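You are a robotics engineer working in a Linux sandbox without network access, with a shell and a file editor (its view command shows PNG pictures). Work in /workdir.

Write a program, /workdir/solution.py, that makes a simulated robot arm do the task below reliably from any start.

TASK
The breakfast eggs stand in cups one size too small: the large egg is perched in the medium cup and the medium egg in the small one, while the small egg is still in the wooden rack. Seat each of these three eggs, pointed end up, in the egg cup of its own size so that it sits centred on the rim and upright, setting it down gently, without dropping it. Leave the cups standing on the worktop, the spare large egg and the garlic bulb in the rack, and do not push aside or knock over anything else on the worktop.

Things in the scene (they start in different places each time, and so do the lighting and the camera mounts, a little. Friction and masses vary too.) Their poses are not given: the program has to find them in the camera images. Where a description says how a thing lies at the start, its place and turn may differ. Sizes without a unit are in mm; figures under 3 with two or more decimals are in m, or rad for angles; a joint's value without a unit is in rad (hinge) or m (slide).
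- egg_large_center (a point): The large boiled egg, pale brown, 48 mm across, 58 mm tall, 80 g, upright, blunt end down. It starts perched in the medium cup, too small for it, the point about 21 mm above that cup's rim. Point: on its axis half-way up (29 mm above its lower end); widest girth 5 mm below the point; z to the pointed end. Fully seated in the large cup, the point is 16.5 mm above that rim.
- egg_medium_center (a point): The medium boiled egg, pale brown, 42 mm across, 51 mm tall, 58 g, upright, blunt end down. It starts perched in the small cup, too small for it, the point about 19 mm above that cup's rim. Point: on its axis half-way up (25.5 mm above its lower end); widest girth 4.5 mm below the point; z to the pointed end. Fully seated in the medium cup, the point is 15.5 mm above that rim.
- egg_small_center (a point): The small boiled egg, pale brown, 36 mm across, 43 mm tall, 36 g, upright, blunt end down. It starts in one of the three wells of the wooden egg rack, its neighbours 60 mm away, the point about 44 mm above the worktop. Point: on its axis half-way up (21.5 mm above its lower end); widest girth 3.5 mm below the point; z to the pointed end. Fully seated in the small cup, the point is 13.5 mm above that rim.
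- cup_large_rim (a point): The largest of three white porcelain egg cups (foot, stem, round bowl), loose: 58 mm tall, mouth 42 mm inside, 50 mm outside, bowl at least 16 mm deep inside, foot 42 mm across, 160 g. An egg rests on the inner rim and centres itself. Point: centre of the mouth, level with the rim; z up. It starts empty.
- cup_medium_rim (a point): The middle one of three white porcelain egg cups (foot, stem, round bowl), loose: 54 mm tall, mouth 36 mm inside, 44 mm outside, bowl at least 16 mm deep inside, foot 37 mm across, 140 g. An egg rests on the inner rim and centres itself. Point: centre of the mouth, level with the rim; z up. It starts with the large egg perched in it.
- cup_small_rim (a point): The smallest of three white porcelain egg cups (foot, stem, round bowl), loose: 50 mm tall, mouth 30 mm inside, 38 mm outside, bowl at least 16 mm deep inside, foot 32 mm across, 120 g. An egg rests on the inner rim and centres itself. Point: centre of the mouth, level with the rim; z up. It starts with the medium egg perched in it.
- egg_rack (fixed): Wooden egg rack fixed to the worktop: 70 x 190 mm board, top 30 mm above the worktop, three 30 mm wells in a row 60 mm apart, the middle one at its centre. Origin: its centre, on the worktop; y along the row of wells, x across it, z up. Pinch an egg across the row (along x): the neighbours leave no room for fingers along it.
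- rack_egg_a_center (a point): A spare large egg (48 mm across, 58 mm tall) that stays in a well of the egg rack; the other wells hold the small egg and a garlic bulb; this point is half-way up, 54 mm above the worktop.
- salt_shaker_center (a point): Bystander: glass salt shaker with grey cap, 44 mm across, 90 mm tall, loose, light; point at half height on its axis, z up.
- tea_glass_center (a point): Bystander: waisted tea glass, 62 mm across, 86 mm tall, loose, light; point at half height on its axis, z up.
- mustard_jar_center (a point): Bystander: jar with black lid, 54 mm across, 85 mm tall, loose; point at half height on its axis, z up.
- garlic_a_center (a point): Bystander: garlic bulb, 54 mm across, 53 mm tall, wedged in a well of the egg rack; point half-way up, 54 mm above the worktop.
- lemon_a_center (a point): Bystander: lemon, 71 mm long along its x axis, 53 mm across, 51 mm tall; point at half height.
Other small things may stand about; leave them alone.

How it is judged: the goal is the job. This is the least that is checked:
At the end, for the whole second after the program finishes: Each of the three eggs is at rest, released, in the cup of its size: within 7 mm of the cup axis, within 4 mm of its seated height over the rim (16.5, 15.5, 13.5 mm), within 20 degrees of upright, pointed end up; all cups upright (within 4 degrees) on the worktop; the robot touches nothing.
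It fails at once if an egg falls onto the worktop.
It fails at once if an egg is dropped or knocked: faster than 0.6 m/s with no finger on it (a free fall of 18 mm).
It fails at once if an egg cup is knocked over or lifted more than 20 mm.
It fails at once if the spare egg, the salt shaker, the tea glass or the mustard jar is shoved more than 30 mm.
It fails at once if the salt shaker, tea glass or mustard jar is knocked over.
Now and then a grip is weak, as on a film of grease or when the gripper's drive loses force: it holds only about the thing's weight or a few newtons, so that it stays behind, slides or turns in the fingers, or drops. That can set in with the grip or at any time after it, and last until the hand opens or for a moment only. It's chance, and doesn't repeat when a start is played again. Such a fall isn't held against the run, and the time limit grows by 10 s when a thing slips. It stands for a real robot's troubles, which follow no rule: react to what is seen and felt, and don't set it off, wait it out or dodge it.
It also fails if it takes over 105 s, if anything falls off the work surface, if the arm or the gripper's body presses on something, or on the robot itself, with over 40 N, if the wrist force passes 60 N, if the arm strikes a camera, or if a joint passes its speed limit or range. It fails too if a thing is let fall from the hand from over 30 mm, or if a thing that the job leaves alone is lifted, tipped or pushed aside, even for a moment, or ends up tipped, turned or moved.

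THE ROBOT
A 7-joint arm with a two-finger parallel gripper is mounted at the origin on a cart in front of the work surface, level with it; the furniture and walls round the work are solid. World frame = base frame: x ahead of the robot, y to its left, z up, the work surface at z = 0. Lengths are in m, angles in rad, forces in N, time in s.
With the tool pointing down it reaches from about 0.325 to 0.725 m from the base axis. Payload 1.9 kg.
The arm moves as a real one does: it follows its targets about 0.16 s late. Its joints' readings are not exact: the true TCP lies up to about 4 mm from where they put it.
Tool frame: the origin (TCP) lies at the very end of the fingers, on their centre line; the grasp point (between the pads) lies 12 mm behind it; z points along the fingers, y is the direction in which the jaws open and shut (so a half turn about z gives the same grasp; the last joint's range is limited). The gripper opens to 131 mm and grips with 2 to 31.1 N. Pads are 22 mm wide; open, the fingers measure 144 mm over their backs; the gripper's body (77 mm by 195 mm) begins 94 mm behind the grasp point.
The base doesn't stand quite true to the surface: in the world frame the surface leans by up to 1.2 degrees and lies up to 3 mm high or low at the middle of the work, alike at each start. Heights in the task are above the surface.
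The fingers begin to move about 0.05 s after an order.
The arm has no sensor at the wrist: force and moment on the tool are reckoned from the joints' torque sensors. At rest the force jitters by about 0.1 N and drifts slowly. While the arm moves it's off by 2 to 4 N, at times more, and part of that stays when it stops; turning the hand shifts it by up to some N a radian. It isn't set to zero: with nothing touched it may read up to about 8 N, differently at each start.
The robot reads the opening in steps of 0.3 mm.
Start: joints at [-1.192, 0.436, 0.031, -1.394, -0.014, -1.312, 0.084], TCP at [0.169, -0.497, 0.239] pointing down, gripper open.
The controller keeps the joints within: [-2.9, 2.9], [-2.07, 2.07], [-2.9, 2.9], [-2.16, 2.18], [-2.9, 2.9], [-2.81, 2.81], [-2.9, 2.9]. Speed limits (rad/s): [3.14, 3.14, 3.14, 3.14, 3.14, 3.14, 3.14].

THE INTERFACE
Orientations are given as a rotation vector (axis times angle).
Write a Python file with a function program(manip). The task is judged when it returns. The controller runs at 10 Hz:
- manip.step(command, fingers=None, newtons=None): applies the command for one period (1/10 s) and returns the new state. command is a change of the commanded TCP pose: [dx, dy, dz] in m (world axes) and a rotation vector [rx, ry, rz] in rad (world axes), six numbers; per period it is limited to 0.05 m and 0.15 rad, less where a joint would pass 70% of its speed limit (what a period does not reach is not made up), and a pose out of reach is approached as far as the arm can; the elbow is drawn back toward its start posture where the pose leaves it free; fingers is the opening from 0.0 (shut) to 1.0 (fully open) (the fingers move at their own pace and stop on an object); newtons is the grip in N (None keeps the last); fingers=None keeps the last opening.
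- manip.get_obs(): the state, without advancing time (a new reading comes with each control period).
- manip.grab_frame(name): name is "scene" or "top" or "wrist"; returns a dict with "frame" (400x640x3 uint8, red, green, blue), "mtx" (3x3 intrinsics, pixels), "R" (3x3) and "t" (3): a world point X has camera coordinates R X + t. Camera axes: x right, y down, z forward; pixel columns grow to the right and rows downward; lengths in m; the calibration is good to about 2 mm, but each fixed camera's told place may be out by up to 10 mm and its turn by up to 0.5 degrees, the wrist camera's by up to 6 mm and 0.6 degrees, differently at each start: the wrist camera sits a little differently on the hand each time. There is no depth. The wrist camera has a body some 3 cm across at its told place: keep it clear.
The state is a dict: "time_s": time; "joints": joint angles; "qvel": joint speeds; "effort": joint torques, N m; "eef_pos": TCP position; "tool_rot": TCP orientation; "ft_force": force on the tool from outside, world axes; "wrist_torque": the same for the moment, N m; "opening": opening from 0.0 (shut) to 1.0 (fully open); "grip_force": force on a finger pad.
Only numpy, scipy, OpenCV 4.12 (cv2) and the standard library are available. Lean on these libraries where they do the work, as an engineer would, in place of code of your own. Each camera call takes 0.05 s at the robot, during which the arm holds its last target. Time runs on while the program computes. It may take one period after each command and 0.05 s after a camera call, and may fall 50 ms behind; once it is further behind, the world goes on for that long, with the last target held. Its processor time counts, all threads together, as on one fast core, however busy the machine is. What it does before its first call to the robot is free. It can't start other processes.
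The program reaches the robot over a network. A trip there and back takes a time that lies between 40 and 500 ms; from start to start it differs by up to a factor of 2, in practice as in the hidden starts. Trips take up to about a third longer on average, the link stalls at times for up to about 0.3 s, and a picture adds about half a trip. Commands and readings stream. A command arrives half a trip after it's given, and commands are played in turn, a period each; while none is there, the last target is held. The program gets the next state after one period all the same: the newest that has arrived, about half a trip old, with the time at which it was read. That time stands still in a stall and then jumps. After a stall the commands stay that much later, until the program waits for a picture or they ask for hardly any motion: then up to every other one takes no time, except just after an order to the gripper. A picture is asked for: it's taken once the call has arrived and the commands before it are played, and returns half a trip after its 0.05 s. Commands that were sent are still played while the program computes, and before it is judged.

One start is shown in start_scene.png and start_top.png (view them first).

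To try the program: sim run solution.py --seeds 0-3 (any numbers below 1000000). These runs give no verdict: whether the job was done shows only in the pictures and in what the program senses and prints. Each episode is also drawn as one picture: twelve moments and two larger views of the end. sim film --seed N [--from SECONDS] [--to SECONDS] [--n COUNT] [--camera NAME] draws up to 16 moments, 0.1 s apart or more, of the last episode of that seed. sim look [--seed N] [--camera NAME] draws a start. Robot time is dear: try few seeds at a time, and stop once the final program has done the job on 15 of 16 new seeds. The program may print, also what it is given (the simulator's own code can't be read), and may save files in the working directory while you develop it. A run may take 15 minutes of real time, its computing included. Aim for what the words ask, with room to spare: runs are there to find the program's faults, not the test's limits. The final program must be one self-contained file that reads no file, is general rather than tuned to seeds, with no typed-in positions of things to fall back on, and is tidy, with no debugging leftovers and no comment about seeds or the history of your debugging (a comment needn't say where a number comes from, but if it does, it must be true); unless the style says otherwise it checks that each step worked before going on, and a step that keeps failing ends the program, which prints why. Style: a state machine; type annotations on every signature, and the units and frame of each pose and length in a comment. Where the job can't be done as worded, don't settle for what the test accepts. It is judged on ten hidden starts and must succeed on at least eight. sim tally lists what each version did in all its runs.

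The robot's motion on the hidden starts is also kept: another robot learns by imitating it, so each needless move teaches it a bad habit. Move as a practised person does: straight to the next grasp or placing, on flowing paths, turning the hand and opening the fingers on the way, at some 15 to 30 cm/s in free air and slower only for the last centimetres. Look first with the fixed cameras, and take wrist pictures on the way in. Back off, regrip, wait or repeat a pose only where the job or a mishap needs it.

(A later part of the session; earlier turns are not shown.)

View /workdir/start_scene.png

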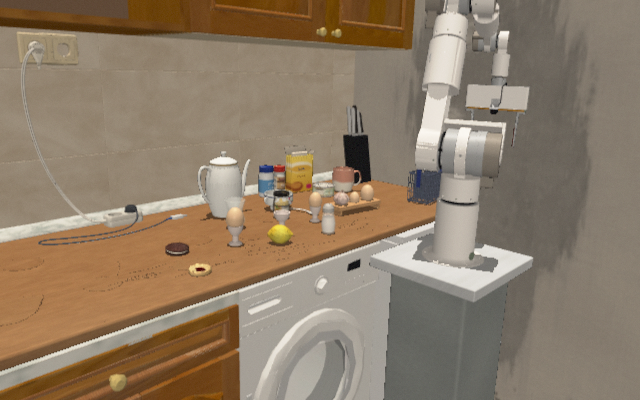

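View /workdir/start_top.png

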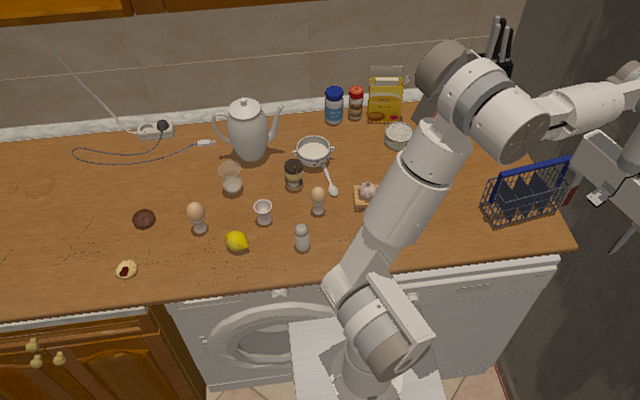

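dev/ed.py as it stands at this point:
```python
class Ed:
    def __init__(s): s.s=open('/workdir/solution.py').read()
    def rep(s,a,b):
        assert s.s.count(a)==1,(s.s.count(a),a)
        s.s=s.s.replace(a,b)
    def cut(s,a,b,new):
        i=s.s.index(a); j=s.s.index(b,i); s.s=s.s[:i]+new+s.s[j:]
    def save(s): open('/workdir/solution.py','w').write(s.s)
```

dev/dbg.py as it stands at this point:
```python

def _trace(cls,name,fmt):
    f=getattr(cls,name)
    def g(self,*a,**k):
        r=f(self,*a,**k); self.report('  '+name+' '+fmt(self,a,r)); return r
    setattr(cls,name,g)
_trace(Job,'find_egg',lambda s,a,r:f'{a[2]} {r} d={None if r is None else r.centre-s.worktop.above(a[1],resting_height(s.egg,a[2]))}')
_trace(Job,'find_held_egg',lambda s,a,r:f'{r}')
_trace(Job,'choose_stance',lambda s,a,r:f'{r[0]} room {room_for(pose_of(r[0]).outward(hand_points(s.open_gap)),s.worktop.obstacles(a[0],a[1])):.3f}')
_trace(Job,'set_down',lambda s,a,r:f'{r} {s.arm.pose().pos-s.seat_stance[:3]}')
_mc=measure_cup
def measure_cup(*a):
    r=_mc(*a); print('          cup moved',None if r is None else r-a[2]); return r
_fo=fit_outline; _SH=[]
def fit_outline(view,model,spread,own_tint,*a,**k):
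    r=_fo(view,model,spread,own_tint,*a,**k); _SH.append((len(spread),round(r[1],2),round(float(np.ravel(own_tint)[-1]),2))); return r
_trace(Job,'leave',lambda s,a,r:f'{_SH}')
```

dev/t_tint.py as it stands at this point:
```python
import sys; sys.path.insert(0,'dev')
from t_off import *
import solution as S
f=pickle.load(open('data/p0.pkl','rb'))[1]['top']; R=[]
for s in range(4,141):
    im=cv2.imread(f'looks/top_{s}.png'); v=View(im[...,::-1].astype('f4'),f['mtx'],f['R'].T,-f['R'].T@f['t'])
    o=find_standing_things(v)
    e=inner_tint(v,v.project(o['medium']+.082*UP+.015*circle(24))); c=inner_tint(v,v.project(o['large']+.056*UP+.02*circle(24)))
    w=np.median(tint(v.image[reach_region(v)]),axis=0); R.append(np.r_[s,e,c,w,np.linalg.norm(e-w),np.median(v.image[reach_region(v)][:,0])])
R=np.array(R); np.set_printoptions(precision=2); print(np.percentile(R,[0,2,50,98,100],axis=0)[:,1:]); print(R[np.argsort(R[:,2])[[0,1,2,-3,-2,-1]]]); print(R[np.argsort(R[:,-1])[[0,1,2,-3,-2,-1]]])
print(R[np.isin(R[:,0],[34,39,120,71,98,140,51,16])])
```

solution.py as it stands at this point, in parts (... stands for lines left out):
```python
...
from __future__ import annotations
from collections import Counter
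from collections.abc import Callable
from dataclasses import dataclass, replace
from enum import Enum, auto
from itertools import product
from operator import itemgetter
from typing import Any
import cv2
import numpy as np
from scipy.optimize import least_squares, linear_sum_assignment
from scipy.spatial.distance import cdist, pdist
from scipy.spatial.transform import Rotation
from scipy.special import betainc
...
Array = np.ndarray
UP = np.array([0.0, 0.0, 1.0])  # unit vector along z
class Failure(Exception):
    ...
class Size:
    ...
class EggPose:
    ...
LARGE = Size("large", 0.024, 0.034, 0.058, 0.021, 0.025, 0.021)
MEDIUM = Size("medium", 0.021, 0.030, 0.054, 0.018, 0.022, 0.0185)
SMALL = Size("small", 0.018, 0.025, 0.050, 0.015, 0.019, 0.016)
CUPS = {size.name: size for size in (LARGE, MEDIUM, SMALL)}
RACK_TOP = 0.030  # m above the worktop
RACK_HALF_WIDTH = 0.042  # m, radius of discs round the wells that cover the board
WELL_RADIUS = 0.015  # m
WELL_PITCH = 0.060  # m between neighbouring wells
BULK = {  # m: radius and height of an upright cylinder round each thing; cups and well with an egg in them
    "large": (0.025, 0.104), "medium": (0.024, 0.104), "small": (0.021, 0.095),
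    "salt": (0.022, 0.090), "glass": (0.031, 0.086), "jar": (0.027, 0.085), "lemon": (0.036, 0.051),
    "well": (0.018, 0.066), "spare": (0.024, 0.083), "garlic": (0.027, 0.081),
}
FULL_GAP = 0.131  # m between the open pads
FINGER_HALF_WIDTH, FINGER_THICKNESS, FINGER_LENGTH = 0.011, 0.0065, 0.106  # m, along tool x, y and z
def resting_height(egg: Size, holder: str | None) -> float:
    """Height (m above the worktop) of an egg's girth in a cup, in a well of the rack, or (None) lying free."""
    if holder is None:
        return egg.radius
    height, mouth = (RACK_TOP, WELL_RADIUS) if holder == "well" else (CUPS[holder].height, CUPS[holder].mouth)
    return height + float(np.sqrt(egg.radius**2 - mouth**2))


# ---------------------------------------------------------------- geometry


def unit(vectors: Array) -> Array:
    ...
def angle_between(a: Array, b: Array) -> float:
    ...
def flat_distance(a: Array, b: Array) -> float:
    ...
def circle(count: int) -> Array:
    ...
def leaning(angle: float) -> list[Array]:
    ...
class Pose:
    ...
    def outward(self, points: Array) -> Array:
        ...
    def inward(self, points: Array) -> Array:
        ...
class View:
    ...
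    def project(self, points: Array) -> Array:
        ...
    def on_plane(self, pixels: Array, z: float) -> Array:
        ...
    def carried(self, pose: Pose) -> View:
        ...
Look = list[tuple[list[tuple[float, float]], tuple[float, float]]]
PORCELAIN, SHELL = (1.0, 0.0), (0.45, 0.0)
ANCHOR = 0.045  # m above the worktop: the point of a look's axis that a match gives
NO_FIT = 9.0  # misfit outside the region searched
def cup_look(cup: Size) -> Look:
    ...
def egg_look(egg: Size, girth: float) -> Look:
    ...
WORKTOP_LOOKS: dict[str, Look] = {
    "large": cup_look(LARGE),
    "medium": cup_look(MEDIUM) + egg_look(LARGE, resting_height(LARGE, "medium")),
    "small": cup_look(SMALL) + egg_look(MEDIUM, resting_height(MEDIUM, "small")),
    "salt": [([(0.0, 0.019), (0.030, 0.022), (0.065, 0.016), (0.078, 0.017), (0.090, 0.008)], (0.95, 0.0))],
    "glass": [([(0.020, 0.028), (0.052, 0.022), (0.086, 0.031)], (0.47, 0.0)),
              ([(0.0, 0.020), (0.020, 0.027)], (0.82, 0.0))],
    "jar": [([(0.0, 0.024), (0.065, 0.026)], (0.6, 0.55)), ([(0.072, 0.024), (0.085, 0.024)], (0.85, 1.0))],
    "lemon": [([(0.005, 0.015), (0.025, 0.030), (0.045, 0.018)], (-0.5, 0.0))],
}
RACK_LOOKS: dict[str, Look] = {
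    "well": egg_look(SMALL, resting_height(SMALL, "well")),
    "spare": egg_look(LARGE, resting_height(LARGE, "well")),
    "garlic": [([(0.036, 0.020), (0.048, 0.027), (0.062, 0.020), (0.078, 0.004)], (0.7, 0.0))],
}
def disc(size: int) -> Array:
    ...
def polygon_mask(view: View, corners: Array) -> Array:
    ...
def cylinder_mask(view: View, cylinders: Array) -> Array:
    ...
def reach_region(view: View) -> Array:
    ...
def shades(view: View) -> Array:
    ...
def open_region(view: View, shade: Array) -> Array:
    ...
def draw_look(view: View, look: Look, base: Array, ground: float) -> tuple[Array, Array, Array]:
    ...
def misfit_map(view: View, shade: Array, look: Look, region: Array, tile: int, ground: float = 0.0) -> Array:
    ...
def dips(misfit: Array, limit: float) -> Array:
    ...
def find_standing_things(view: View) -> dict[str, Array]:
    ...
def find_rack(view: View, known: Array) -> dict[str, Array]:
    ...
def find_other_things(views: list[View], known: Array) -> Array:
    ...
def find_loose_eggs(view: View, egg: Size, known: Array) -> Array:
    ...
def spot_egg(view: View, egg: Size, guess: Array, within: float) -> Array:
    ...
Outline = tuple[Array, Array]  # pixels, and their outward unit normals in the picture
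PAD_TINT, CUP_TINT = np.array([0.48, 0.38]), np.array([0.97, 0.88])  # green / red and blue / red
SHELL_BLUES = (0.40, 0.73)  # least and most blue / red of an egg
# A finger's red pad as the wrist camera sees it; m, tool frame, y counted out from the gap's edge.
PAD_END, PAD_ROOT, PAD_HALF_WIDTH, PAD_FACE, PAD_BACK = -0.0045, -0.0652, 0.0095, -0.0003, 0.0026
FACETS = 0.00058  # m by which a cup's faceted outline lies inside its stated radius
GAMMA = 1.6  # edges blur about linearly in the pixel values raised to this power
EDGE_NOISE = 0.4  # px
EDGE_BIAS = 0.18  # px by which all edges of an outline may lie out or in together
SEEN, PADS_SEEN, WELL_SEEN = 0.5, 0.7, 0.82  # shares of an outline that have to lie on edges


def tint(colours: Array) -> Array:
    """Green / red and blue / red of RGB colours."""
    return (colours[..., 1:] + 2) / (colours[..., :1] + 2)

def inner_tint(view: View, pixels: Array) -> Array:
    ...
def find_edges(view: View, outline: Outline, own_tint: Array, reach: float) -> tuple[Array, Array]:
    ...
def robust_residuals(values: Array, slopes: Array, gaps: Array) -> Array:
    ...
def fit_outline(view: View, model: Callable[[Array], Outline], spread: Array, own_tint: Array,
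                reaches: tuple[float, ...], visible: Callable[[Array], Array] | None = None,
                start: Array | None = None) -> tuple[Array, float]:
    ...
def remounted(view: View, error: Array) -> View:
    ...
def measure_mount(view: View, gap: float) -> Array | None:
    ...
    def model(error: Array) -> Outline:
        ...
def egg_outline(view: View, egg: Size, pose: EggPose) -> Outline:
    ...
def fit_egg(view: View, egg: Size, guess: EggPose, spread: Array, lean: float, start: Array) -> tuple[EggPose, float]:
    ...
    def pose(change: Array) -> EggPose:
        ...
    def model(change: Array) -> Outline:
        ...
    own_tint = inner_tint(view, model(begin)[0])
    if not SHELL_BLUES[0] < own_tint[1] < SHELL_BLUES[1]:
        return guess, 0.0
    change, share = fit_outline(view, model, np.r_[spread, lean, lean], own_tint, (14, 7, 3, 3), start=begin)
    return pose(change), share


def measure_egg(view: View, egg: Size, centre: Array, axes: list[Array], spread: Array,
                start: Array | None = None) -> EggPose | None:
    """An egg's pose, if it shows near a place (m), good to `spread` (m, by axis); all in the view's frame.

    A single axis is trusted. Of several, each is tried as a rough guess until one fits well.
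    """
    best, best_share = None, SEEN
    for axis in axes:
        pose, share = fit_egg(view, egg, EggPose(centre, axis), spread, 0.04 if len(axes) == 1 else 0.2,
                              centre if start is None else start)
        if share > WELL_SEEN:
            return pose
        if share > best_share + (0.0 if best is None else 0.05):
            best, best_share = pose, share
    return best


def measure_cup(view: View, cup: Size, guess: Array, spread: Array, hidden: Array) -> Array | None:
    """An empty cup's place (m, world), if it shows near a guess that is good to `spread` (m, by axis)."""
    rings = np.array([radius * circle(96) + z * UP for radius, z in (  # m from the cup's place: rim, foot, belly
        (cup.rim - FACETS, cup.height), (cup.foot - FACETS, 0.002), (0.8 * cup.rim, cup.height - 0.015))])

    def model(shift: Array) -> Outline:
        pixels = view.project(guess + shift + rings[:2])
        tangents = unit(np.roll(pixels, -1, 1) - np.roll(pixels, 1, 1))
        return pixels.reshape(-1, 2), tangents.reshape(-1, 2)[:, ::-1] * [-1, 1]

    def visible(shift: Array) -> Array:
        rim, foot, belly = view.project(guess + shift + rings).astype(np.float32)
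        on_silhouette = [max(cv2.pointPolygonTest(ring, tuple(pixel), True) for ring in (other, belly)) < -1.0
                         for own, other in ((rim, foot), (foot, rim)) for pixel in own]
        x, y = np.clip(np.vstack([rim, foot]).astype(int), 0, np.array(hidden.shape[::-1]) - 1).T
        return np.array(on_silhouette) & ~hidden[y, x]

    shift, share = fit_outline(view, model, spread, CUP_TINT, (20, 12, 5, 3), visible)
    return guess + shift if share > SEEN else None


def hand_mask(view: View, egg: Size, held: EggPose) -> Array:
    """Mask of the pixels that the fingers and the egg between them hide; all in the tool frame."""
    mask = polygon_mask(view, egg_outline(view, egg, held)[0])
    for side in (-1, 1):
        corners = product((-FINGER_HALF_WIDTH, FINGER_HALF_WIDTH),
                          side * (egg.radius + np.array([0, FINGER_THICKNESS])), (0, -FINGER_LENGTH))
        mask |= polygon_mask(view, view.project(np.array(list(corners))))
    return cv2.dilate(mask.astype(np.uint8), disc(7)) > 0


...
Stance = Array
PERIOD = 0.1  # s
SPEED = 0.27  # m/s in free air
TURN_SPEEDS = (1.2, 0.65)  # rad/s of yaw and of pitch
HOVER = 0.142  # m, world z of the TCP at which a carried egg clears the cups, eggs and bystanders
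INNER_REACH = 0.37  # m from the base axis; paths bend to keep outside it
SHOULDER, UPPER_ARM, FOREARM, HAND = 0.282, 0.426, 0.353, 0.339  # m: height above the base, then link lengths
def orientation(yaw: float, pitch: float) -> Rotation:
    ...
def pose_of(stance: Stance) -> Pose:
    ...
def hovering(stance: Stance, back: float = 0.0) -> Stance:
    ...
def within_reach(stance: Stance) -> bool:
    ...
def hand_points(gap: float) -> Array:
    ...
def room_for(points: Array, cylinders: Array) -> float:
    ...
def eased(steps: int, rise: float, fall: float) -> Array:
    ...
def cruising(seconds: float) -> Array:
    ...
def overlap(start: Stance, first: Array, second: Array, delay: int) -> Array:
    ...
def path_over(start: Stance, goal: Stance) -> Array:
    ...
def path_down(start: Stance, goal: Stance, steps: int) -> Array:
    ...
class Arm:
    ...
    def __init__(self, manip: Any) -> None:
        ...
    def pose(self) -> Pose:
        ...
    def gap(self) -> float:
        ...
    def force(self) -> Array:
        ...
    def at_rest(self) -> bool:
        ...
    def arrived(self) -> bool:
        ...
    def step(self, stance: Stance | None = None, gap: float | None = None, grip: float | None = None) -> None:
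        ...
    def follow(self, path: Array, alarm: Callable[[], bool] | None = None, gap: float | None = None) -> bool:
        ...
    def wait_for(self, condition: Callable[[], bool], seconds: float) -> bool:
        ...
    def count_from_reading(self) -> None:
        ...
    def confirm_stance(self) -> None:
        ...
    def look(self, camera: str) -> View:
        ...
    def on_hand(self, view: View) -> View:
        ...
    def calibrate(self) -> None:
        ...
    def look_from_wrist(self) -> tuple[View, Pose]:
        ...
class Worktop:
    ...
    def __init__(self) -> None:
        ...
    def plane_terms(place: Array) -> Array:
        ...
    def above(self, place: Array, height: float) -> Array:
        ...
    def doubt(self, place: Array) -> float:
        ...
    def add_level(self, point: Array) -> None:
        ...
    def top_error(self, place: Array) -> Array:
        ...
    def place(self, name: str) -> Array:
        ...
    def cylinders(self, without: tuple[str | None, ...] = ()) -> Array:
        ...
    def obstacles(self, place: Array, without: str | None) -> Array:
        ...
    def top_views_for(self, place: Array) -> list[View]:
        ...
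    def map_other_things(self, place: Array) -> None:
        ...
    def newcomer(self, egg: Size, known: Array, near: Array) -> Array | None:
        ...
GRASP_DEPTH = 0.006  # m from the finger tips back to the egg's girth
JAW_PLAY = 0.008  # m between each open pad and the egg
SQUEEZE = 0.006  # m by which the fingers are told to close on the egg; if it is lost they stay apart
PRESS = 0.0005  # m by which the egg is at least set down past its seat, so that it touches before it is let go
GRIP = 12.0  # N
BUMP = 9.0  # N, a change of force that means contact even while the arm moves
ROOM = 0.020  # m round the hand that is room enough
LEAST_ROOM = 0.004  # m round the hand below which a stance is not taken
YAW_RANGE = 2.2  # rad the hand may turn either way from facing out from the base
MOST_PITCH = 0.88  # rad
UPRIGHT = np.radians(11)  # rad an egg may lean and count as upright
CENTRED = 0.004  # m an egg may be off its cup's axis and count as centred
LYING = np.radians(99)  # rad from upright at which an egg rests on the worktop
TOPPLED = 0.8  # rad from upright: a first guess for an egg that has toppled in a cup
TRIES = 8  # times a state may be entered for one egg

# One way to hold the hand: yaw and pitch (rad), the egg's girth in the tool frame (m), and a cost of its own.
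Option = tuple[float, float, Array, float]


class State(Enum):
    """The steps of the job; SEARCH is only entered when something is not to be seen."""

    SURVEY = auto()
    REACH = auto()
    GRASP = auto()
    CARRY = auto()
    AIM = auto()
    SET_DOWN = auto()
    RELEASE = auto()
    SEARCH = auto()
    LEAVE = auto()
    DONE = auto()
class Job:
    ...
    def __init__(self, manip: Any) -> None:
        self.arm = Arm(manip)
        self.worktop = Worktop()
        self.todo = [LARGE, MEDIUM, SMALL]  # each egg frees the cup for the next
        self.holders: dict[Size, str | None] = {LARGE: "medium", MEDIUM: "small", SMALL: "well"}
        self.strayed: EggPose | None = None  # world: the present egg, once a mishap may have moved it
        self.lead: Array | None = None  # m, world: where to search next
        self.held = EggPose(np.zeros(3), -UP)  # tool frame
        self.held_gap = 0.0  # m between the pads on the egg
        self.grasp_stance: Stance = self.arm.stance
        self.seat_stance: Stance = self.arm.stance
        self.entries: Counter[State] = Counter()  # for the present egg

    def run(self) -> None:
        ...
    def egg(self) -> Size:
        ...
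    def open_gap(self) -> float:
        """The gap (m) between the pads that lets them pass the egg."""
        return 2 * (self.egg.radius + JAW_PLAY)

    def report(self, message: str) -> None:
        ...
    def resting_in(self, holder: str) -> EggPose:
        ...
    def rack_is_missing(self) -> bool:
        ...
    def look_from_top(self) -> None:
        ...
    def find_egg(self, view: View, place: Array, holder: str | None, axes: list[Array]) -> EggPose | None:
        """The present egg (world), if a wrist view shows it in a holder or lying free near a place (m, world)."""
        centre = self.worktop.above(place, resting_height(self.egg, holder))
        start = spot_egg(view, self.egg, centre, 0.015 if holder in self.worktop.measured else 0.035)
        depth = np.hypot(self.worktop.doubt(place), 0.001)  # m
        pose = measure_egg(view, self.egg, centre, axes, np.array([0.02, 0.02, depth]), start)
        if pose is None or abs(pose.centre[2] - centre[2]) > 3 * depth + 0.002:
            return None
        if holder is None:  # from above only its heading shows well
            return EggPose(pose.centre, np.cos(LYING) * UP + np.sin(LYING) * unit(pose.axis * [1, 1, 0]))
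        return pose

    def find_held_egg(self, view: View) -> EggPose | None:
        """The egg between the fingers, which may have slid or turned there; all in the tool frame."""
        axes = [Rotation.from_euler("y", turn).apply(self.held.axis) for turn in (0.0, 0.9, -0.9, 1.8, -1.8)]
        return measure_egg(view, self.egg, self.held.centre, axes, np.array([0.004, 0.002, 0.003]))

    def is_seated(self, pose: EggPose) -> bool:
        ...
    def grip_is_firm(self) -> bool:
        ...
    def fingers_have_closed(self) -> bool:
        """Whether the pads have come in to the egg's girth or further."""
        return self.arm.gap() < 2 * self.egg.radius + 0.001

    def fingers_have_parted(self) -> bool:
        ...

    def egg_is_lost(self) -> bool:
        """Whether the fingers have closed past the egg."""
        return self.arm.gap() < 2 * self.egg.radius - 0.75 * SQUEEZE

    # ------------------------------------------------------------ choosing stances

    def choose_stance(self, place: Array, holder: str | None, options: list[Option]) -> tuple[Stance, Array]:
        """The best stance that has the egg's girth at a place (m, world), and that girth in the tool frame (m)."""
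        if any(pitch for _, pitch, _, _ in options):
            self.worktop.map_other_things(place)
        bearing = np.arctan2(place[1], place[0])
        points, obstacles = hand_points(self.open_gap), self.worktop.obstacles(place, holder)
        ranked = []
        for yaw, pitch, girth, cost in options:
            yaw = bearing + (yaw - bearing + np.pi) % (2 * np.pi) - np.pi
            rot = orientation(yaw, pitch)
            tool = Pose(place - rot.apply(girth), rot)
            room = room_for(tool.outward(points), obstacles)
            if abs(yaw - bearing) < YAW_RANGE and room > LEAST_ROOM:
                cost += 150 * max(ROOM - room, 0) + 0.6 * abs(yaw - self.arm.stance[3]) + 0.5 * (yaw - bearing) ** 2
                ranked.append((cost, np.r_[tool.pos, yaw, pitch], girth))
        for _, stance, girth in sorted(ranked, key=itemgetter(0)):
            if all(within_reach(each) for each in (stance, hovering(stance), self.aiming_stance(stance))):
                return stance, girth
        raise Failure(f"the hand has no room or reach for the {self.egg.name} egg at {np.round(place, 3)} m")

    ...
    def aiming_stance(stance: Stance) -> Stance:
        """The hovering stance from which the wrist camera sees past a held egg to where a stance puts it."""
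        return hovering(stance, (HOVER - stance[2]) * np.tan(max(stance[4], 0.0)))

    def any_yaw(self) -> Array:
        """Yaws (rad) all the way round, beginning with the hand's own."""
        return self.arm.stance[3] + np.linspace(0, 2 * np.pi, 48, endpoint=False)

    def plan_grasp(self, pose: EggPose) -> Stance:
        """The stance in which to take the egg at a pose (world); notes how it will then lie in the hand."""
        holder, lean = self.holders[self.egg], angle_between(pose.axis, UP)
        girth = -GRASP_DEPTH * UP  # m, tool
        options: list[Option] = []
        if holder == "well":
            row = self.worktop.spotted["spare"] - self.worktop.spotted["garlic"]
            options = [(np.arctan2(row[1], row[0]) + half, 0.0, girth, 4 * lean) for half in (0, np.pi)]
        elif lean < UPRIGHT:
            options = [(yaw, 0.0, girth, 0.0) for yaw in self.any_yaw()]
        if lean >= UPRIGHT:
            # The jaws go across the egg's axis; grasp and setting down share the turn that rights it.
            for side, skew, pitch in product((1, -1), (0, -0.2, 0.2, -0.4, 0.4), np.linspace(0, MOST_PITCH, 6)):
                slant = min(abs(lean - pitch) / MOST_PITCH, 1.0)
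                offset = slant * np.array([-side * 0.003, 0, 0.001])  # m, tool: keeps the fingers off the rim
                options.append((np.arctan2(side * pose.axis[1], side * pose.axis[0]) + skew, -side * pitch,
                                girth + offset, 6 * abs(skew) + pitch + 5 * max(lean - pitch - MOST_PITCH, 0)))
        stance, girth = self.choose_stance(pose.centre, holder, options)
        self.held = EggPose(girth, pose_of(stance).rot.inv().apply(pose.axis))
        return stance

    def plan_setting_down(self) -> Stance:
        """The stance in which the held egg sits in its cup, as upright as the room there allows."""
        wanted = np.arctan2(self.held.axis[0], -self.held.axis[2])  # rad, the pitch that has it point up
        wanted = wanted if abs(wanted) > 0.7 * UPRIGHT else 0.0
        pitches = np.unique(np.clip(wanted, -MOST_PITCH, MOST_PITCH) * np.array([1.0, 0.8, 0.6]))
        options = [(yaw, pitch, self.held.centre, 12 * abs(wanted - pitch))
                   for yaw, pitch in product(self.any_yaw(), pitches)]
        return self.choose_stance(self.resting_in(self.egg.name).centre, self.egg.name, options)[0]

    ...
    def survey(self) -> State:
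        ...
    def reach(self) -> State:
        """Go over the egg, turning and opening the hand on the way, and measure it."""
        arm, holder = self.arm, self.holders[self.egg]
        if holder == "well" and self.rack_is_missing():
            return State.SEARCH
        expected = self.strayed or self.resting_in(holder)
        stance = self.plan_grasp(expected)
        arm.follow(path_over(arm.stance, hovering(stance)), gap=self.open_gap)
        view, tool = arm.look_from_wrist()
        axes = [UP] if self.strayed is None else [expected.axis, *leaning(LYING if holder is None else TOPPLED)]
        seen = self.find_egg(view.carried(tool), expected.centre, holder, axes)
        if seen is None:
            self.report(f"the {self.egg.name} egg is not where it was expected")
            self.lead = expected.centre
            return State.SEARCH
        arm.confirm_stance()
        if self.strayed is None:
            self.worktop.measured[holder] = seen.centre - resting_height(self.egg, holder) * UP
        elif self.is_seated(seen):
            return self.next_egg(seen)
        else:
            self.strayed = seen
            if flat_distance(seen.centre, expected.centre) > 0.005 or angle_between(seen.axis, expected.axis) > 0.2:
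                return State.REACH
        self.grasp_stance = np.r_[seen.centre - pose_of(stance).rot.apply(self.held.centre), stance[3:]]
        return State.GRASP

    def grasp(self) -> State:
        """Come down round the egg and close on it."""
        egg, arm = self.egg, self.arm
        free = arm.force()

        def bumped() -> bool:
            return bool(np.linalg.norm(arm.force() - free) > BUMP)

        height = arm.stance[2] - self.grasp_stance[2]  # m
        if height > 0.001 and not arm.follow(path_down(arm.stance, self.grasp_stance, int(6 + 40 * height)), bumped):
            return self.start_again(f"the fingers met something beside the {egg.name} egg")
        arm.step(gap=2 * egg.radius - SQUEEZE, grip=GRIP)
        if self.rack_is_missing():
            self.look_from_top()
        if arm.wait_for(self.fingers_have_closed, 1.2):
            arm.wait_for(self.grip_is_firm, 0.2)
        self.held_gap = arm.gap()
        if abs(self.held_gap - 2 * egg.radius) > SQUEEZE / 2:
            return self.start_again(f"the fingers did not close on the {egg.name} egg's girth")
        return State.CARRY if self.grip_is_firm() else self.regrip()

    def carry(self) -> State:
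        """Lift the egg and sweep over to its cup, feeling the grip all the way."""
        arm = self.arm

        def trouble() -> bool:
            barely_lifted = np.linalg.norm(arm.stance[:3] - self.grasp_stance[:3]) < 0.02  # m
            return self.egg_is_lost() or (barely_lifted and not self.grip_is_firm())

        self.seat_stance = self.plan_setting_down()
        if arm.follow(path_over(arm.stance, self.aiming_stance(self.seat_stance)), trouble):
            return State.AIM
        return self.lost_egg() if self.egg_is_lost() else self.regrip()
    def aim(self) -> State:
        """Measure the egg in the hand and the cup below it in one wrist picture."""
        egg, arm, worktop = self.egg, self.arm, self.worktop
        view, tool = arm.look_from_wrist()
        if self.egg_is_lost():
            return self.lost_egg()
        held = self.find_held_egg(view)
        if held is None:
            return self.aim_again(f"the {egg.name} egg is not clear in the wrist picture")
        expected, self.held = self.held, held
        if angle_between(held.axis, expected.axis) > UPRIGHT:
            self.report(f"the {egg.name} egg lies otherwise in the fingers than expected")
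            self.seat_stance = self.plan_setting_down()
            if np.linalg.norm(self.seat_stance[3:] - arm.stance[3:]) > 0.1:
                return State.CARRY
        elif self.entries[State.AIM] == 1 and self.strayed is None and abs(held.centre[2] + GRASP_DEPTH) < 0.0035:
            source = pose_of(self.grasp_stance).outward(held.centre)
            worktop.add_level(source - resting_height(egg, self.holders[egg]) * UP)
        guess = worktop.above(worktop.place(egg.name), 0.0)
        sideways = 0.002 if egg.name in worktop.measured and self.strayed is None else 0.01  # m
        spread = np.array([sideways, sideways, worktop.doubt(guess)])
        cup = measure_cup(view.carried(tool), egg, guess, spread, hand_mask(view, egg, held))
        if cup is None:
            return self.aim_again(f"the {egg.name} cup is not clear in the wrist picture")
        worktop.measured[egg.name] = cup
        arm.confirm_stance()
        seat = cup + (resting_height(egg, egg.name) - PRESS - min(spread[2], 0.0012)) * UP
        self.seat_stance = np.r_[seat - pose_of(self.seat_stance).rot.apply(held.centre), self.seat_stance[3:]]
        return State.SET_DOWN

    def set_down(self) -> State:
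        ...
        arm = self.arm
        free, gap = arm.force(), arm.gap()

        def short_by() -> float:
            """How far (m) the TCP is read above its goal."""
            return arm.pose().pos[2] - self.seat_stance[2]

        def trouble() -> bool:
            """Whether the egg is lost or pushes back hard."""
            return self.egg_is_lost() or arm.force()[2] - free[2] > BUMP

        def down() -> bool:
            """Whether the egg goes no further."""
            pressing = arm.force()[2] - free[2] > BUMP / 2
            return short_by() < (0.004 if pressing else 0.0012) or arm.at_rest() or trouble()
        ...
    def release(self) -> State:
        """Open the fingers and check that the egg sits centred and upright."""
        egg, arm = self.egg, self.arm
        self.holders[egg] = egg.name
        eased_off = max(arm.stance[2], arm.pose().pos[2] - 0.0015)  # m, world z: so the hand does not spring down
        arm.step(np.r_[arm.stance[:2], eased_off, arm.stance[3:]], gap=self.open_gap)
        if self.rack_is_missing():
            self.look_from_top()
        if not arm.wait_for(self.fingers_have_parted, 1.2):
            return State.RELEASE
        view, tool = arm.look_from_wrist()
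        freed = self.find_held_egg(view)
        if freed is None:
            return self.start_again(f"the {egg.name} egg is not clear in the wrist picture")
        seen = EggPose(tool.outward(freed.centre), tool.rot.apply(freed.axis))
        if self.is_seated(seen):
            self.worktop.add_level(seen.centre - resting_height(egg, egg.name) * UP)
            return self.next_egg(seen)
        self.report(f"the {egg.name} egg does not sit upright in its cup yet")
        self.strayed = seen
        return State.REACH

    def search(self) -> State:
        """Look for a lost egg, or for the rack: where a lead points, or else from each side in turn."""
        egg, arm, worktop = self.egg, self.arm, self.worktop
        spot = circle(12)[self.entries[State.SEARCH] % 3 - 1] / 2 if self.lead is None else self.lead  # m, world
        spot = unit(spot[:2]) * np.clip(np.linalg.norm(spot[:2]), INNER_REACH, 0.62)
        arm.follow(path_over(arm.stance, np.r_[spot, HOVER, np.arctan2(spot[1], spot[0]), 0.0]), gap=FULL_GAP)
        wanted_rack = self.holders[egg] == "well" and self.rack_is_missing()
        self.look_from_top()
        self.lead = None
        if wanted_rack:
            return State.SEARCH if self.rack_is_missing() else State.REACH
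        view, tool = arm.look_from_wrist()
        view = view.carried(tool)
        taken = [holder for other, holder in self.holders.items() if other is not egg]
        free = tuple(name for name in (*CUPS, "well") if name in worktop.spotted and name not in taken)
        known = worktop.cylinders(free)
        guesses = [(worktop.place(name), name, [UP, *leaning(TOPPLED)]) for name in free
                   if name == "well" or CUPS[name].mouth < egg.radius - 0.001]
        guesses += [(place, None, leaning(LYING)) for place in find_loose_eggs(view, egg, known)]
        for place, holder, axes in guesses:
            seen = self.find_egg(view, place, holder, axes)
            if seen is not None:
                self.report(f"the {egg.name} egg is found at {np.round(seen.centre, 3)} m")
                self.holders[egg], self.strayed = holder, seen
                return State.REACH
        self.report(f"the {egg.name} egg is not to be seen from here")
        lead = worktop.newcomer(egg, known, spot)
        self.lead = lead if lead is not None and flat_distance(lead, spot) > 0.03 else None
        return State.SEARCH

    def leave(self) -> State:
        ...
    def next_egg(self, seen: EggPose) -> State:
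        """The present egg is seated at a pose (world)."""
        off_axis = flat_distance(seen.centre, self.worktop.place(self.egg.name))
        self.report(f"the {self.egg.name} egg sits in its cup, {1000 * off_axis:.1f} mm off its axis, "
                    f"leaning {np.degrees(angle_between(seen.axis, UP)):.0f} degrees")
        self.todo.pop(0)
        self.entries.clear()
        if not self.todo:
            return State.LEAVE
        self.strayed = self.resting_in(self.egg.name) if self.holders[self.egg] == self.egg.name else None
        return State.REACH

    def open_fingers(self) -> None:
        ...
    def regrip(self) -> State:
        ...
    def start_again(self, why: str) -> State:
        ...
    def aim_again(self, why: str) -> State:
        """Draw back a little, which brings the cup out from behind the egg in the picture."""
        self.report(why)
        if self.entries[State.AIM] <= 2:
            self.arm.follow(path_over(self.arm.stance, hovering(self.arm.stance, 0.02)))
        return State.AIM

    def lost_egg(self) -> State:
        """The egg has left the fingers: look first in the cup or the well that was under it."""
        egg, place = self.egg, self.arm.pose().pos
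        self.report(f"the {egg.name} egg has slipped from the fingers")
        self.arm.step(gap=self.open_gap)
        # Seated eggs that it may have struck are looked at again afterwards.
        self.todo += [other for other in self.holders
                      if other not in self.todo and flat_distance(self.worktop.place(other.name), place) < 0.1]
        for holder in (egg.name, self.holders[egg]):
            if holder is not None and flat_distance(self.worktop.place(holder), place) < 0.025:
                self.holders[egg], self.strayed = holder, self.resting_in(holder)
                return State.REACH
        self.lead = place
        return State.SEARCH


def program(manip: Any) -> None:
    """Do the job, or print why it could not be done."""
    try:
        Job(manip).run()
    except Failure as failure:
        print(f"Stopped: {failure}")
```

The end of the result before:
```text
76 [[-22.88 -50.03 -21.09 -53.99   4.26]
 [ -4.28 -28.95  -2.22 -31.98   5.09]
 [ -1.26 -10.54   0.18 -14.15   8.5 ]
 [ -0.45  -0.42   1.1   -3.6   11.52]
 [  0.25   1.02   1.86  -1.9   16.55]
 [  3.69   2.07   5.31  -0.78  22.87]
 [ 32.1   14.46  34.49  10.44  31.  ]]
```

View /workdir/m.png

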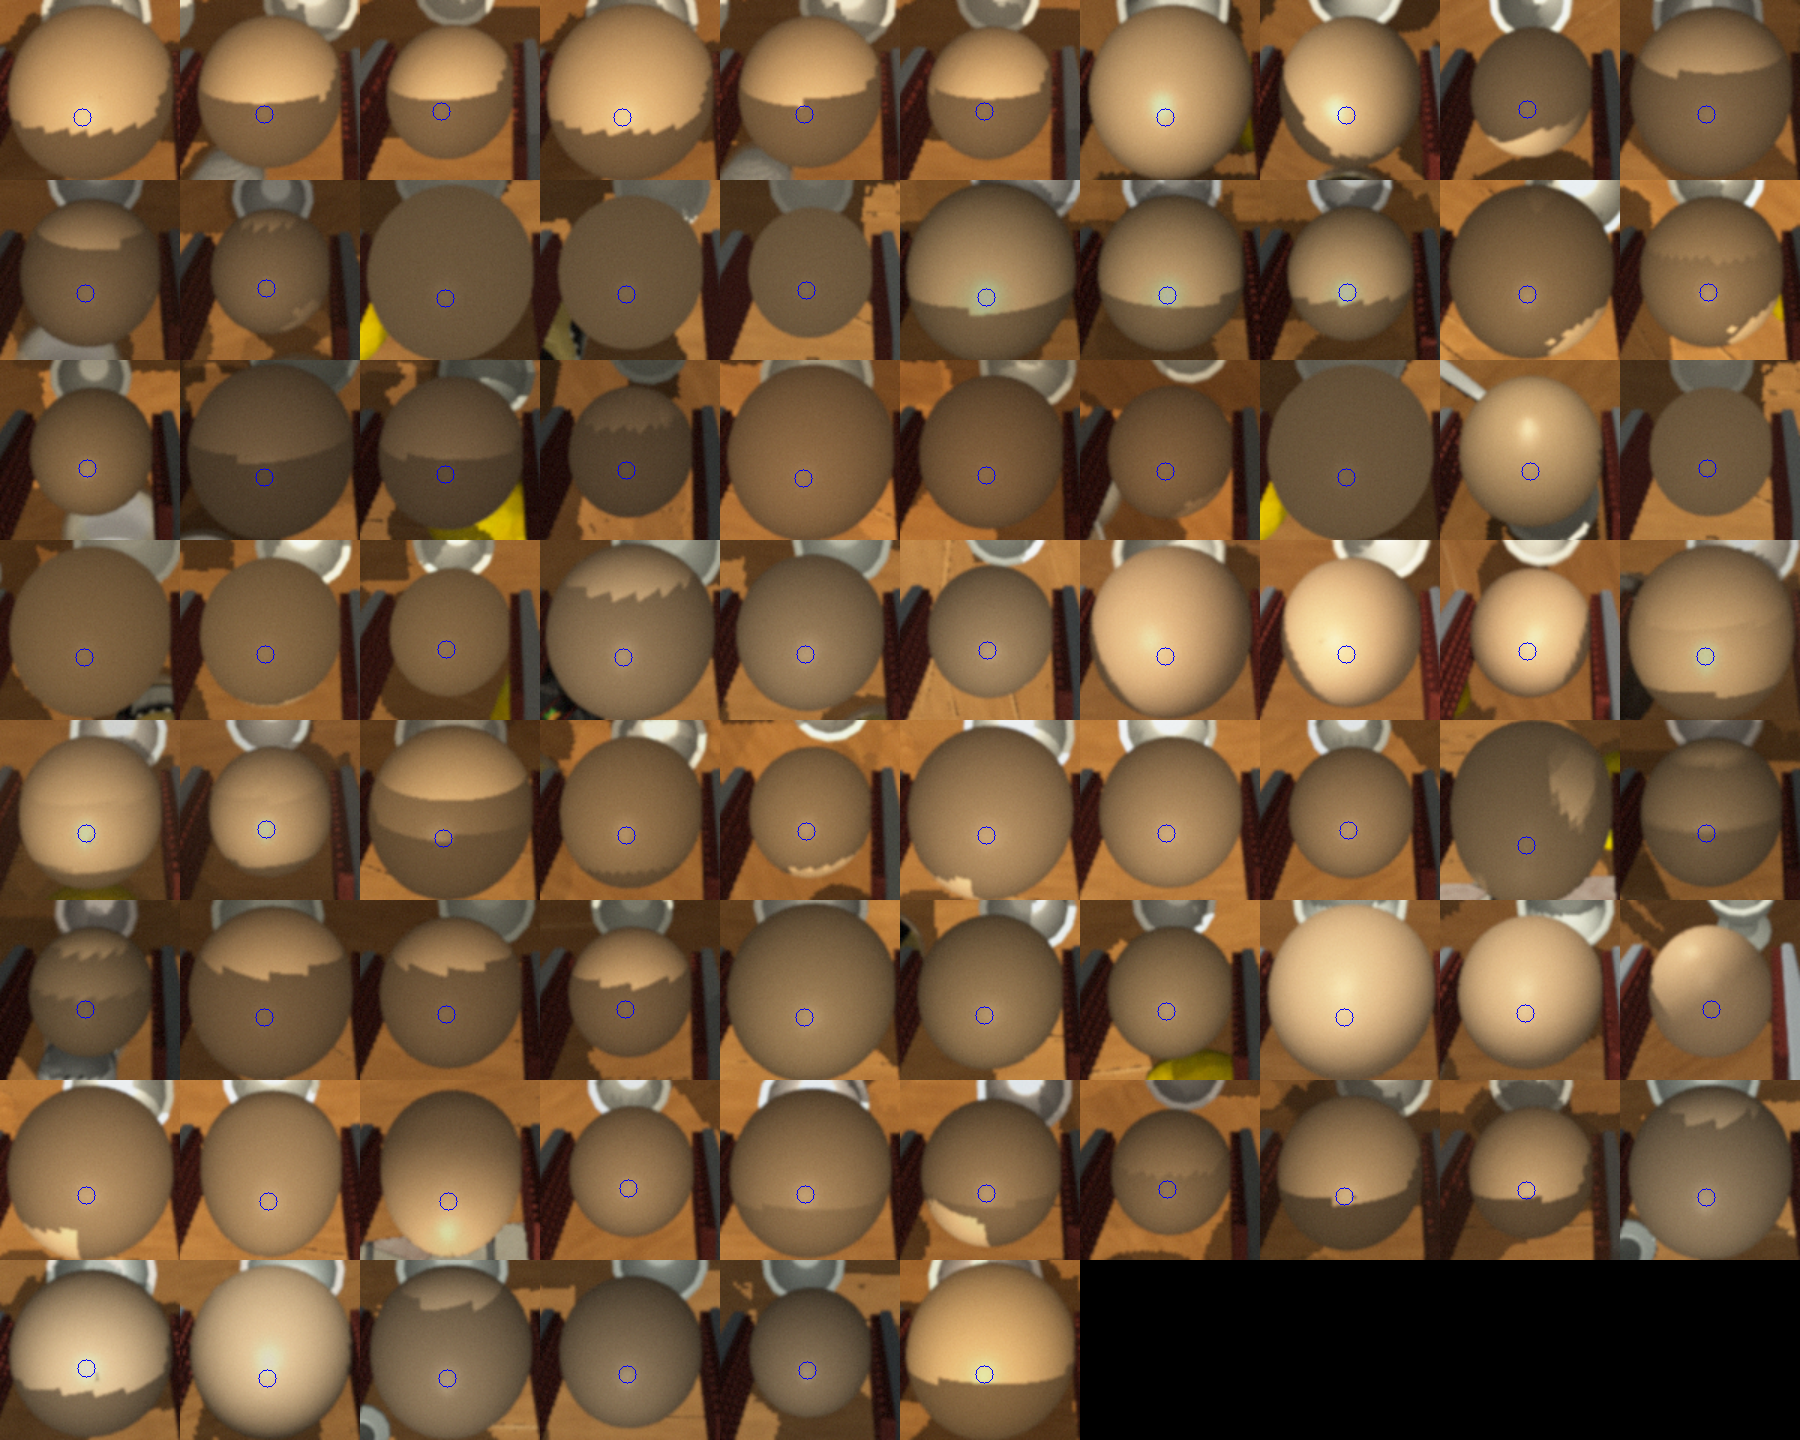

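```bash
cd /workdir && python3 - <<'E'
import sys; sys.path.insert(0,'dev')
from ed import Ed
e=Ed()
e.rep("SEEN, PADS_SEEN, WELL_SEEN = 0.5, 0.7, 0.82  # shares of an outline that have to lie on edges",
"""SEEN, PADS_SEEN = 0.5, 0.7  # shares of an outline that have to lie on edges
FAVOUR = 0.2  # share of its outline by which another lean of an egg has to beat the expected one""")
e.cut('def measure_egg(','def measure_cup(','''def measure_egg(view: View, egg: Size, centre: Array, axes: list[Array], spread: Array, start: Array,
                favour: float, witness: View | None = None) -> EggPose | None:
    """An egg's pose, if it shows near a place (m), good to `spread` (m, by axis); all in the view's frame.

    A single axis is trusted; several are rough guesses, and the fits begin at the place `start` (m).
    One outline hardly tells a lean from its mirror image about the line of sight, so the first
    guess has a `favour`, and a `witness`, which is a view from elsewhere, counts too.
    """
    best, best_score = None, 0.0
    for axis in axes:
        pose, score = fit_egg(view, egg, EggPose(centre, axis), spread, 0.04 if len(axes) == 1 else 0.2, start)
        if score > SEEN:
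            if witness is not None:
                score = (score + fit_egg(witness, egg, pose, np.full(3, 0.002), 0.04, pose.centre)[1]) / 2
            if score + favour > best_score:
                best, best_score = pose, score + favour
        if best_score > 0.95:
            break
        favour = 0.0
    return best


''')
e.rep('''def hand_mask(view: View, egg: Size, held: EggPose) -> Array:
    """Mask of the pixels that the fingers and the egg between them hide; all in the tool frame."""''',
'''def hand_mask(view: View, egg: Size, held: EggPose, gap: float) -> Array:
    """Mask of the pixels that fingers `gap` (m) apart and the egg between them hide; all in the tool frame."""''')
e.rep("side * (egg.radius + np.array([0, FINGER_THICKNESS]))","side * (gap / 2 + np.array([0, FINGER_THICKNESS]))")
e.rep("hand_mask(view, egg, held))","hand_mask(view, egg, held, arm.gap()))")
e.rep('''    return height + float(np.sqrt(egg.radius**2 - mouth**2))
''','''    return height + float(np.sqrt(egg.radius**2 - mouth**2))


def width_in_jaws(egg: Size, axis: Array) -> float:
    """An egg's width (m) along the jaws, given its axis in the tool frame."""
    return egg.radius + float(np.sqrt(egg.radius**2 + (egg.tip**2 - egg.radius**2) * axis[1] ** 2))
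''')
e.rep('''# One way to hold the hand: yaw and pitch (rad), the egg's girth in the tool frame (m), and a cost of its own.
Option = tuple[float, float, Array, float]''','''# One way to hold the hand: yaw and pitch (rad), the egg's pose in the tool frame, and a cost of its own.
Option = tuple[float, float, EggPose, float]''')
e.rep('''        self.lead: Array | None''','''        self.witness: View | None = None  # world: an earlier wrist picture of that egg where it now rests
        self.lead: Array | None''')
e.rep('''        return 2 * (self.egg.radius + JAW_PLAY)''','''        return width_in_jaws(self.egg, self.held.axis) + 2 * JAW_PLAY''')
e.rep('''        pose = measure_egg(view, self.egg, centre, axes, np.array([0.02, 0.02, depth]), start)
''','''        favour = FAVOUR if holder is not None and self.witness is None else 0.0
        pose = measure_egg(view, self.egg, centre, axes, np.array([0.02, 0.02, depth]), start, favour, self.witness)
''')
e.rep('''        return measure_egg(view, self.egg, self.held.centre, axes, np.array([0.004, 0.002, 0.003]))''',
'''        spread = np.array([0.004, 0.002, 0.003])  # m
        return measure_egg(view, self.egg, self.held.centre, axes, spread, self.held.centre, FAVOUR)''')
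e.rep('''        """Whether the pads have come in to the egg's girth or further."""
        return self.arm.gap() < 2 * self.egg.radius + 0.001''','''        """Whether the pads have come in to the egg's width or further."""
        return self.arm.gap() < width_in_jaws(self.egg, self.held.axis) + 0.001''')
e.cut('    def choose_stance(','        for _, stance, girth in sorted','''    def choose_stance(self, place: Array, holder: str | None, options: list[Option]) -> tuple[Stance, EggPose]:
        """The best stance that has the egg's girth at a place (m, world), and the egg's pose in that tool frame."""
        if any(pitch for _, pitch, _, _ in options):
            self.worktop.map_other_things(place)
        bearing, obstacles = np.arctan2(place[1], place[0]), self.worktop.obstacles(place, holder)
        ranked = []
        for yaw, pitch, held, cost in options:
            yaw = bearing + (yaw - bearing + np.pi) % (2 * np.pi) - np.pi
            rot = orientation(yaw, pitch)
            tool = Pose(place - rot.apply(held.centre), rot)
            room = room_for(tool.outward(hand_points(width_in_jaws(self.egg, held.axis) + 2 * JAW_PLAY)), obstacles)
            if abs(yaw - bearing) < YAW_RANGE and room > LEAST_ROOM:
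                cost += 150 * max(ROOM - room, 0) + 0.6 * abs(yaw - self.arm.stance[3]) + 0.5 * (yaw - bearing) ** 2
                ranked.append((cost, np.r_[tool.pos, yaw, pitch], held))
''')
e.rep("for _, stance, girth in sorted","for _, stance, held in sorted")
e.rep("                return stance, girth\n","                return stance, held\n")
e.cut('    def plan_grasp(','    def plan_setting_down(','''    def grip_on(self, pose: EggPose, yaw: float, pitch: float) -> EggPose:
        """How the egg at a pose (world) is to lie in the tool frame of a hand at a yaw and a pitch (rad)."""
        axis = orientation(yaw, pitch).inv().apply(pose.axis)
        middle = np.sign(axis[1]) * (width_in_jaws(self.egg, axis) / 2 - self.egg.radius)  # m from the girth, tool y
        slant = np.clip(np.arctan2(axis[0], -axis[2]) / MOST_PITCH, -1.0, 1.0)
        clear = [-0.003 * slant, 0.0, 0.001 * abs(slant)]  # m, tool: keeps leaning fingers off the cup's rim
        return EggPose(np.array([0.0, -middle, -GRASP_DEPTH]) + clear, axis)

    def plan_grasp(self, pose: EggPose) -> Stance:
        """The stance in which to take the egg at a pose (world); notes how it will then lie in the hand."""
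        holder, lean = self.holders[self.egg], angle_between(pose.axis, UP)
        turns = []  # yaw and pitch (rad), and a cost
        if holder == "well":
            row = self.worktop.spotted["spare"] - self.worktop.spotted["garlic"]
            turns = [(np.arctan2(row[1], row[0]) + half, 0.0, 4 * lean) for half in (0, np.pi)]
        elif lean < UPRIGHT:
            turns = [(yaw, 0.0, 0.0) for yaw in self.any_yaw()]
        if lean >= UPRIGHT:
            # Where there is room the jaws go across the egg's axis; grasp and setting down share the righting.
            turns += [(np.arctan2(side * pose.axis[1], side * pose.axis[0]) + skew, -side * pitch,
                       6 * abs(skew) + pitch + 5 * max(lean - pitch - MOST_PITCH, 0))
                      for side, skew, pitch in product((1, -1), np.linspace(-1.5, 1.5, 13),
                                                       np.linspace(0, MOST_PITCH, 6))]
        options = [(yaw, pitch, self.grip_on(pose, yaw, pitch), cost) for yaw, pitch, cost in turns]
        stance, self.held = self.choose_stance(pose.centre, holder, options)
        return stance

''')
e.rep("""        options = [(yaw, pitch, self.held.centre, 12 * abs(wanted - pitch))
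                   for yaw, pitch in product(self.any_yaw(), pitches)]""","""        options = [(yaw, pitch, self.held, 12 * abs(wanted - pitch)) for yaw, pitch in product(self.any_yaw(), pitches)]""")
e.rep('''        axes = [UP] if self.strayed is None else [expected.axis, *leaning(LYING if holder is None else TOPPLED)]
''','''        others = leaning(LYING) if holder is None else [UP, *leaning(TOPPLED)]
        axes = [UP] if self.strayed is None else [expected.axis, *others]
''')
e.rep('''        free = arm.force()

        def bumped() -> bool:
''','''        free, self.witness = arm.force(), None

        def bumped() -> bool:
            """Whether the hand has met something."""
''')
e.rep('''        if abs(self.held_gap - 2 * egg.radius) > SQUEEZE / 2:''','''        if not 2 * egg.radius - SQUEEZE / 2 < self.held_gap < width_in_jaws(egg, self.held.axis) + SQUEEZE / 2:''')
e.rep('''        def trouble() -> bool:
            barely''','''        def trouble() -> bool:
            """Whether the egg is lost, or weakly held while it can still be put back."""
            barely''')
e.cut('''        freed = self.find_held_egg(view)''','    def search(','''        freed = self.find_held_egg(view)
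        seen = self.resting_in(egg.name)
        if freed is not None:
            seen = EggPose(tool.outward(freed.centre), tool.rot.apply(freed.axis))
            as_taken = np.linalg.norm(freed.centre + GRASP_DEPTH * UP) < 0.005 and arm.stance[4] == 0
            if as_taken and self.strayed is None and self.is_seated(seen):
                self.worktop.add_level(seen.centre - resting_height(egg, egg.name) * UP)
                return self.next_egg(seen)
        self.report(f"the {egg.name} egg may not sit right; looking again from above")
        self.strayed, self.witness = seen, view.carried(tool)
        return State.REACH

''')
e.rep('''        self.lead = None
        if wanted_rack''','''        self.lead = self.witness = None
        if wanted_rack''')
e.rep("self.holders[egg], self.strayed = holder, seen\n","self.holders[egg], self.strayed, self.witness = holder, seen, view\n")
e.rep('''        self.entries.clear()
''','''        self.entries.clear()
        self.witness = None
''')
e.cut('    def lost_egg(','def program','''    def lost_egg(self) -> State:
        """The egg has left the fingers: it has stayed behind, or has to be sought below the hand."""
        egg, holder, place = self.egg, self.holders[self.egg], self.arm.pose().pos
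        self.report(f"the {egg.name} egg has slipped from the fingers")
        self.arm.step(gap=self.open_gap)
        if holder not in (None, egg.name) and flat_distance(self.worktop.place(holder), place) < 0.025:
            self.strayed = self.resting_in(holder)
            return State.REACH
        # Seated eggs that it may have struck are looked at again afterwards.
        self.todo += [other for other in self.holders
                      if other not in self.todo and flat_distance(self.worktop.place(other.name), place) < 0.1]
        self.lead = place
        if flat_distance(self.worktop.place(egg.name), place) < 0.025:  # a lean in the cup shows best from the side
            self.lead = place + 0.08 * np.copysign(1.0, place[1]) * unit(np.cross(place, UP))
        return State.SEARCH


''')
e.save()
s=open('dev/dbg.py').read().replace("room_for(pose_of(r[0]).outward(hand_points(s.open_gap))","room_for(pose_of(r[0]).outward(hand_points(width_in_jaws(s.egg,r[1].axis)+2*JAW_PLAY))")
open('dev/dbg.py','w').write(s)
E
python3 -c "import solution"; awk 'length>120' solution.py; grep -n "def reach" -A32 solution.py | tail -33
```

```text
1055:    def reach(self) -> State:
1056-        """Go over the egg, turning and opening the hand on the way, and measure it."""
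1057-        arm, holder = self.arm, self.holders[self.egg]
1058-        if holder == "well" and self.rack_is_missing():
1059-            return State.SEARCH
1060-        expected = self.strayed or self.resting_in(holder)
1061-        stance = self.plan_grasp(expected)
1062-        arm.follow(path_over(arm.stance, hovering(stance)), gap=self.open_gap)
1063-        view, tool = arm.look_from_wrist()
1064-        others = leaning(LYING) if holder is None else [UP, *leaning(TOPPLED)]
1065-        axes = [UP] if self.strayed is None else [expected.axis, *others]
1066-        seen = self.find_egg(view.carried(tool), expected.centre, holder, axes)
1067-        if seen is None:
1068-            self.report(f"the {self.egg.name} egg is not where it was expected")
1069-            self.lead = expected.centre
1070-            return State.SEARCH
1071-        arm.confirm_stance()
1072-        if self.strayed is None:
1073-            self.worktop.measured[holder] = seen.centre - resting_height(self.egg, holder) * UP
1074-        elif self.is_seated(seen):
1075-            return self.next_egg(seen)
1076-        else:
1077-            self.strayed = seen
1078-            if flat_distance(seen.centre, expected.centre) > 0.005 or angle_between(seen.axis, expected.axis) > 0.2:
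1079-                return State.REACH
1080-        self.grasp_stance = np.r_[seen.centre - pose_of(stance).rot.apply(self.held.centre), stance[3:]]
1081-        return State.GRASP
1082-
1083-    def grasp(self) -> State:
1084-        """Come down round the egg and close on it."""
1085-        egg, arm = self.egg, self.arm
1086-        free, self.witness = arm.force(), None
1087-
```

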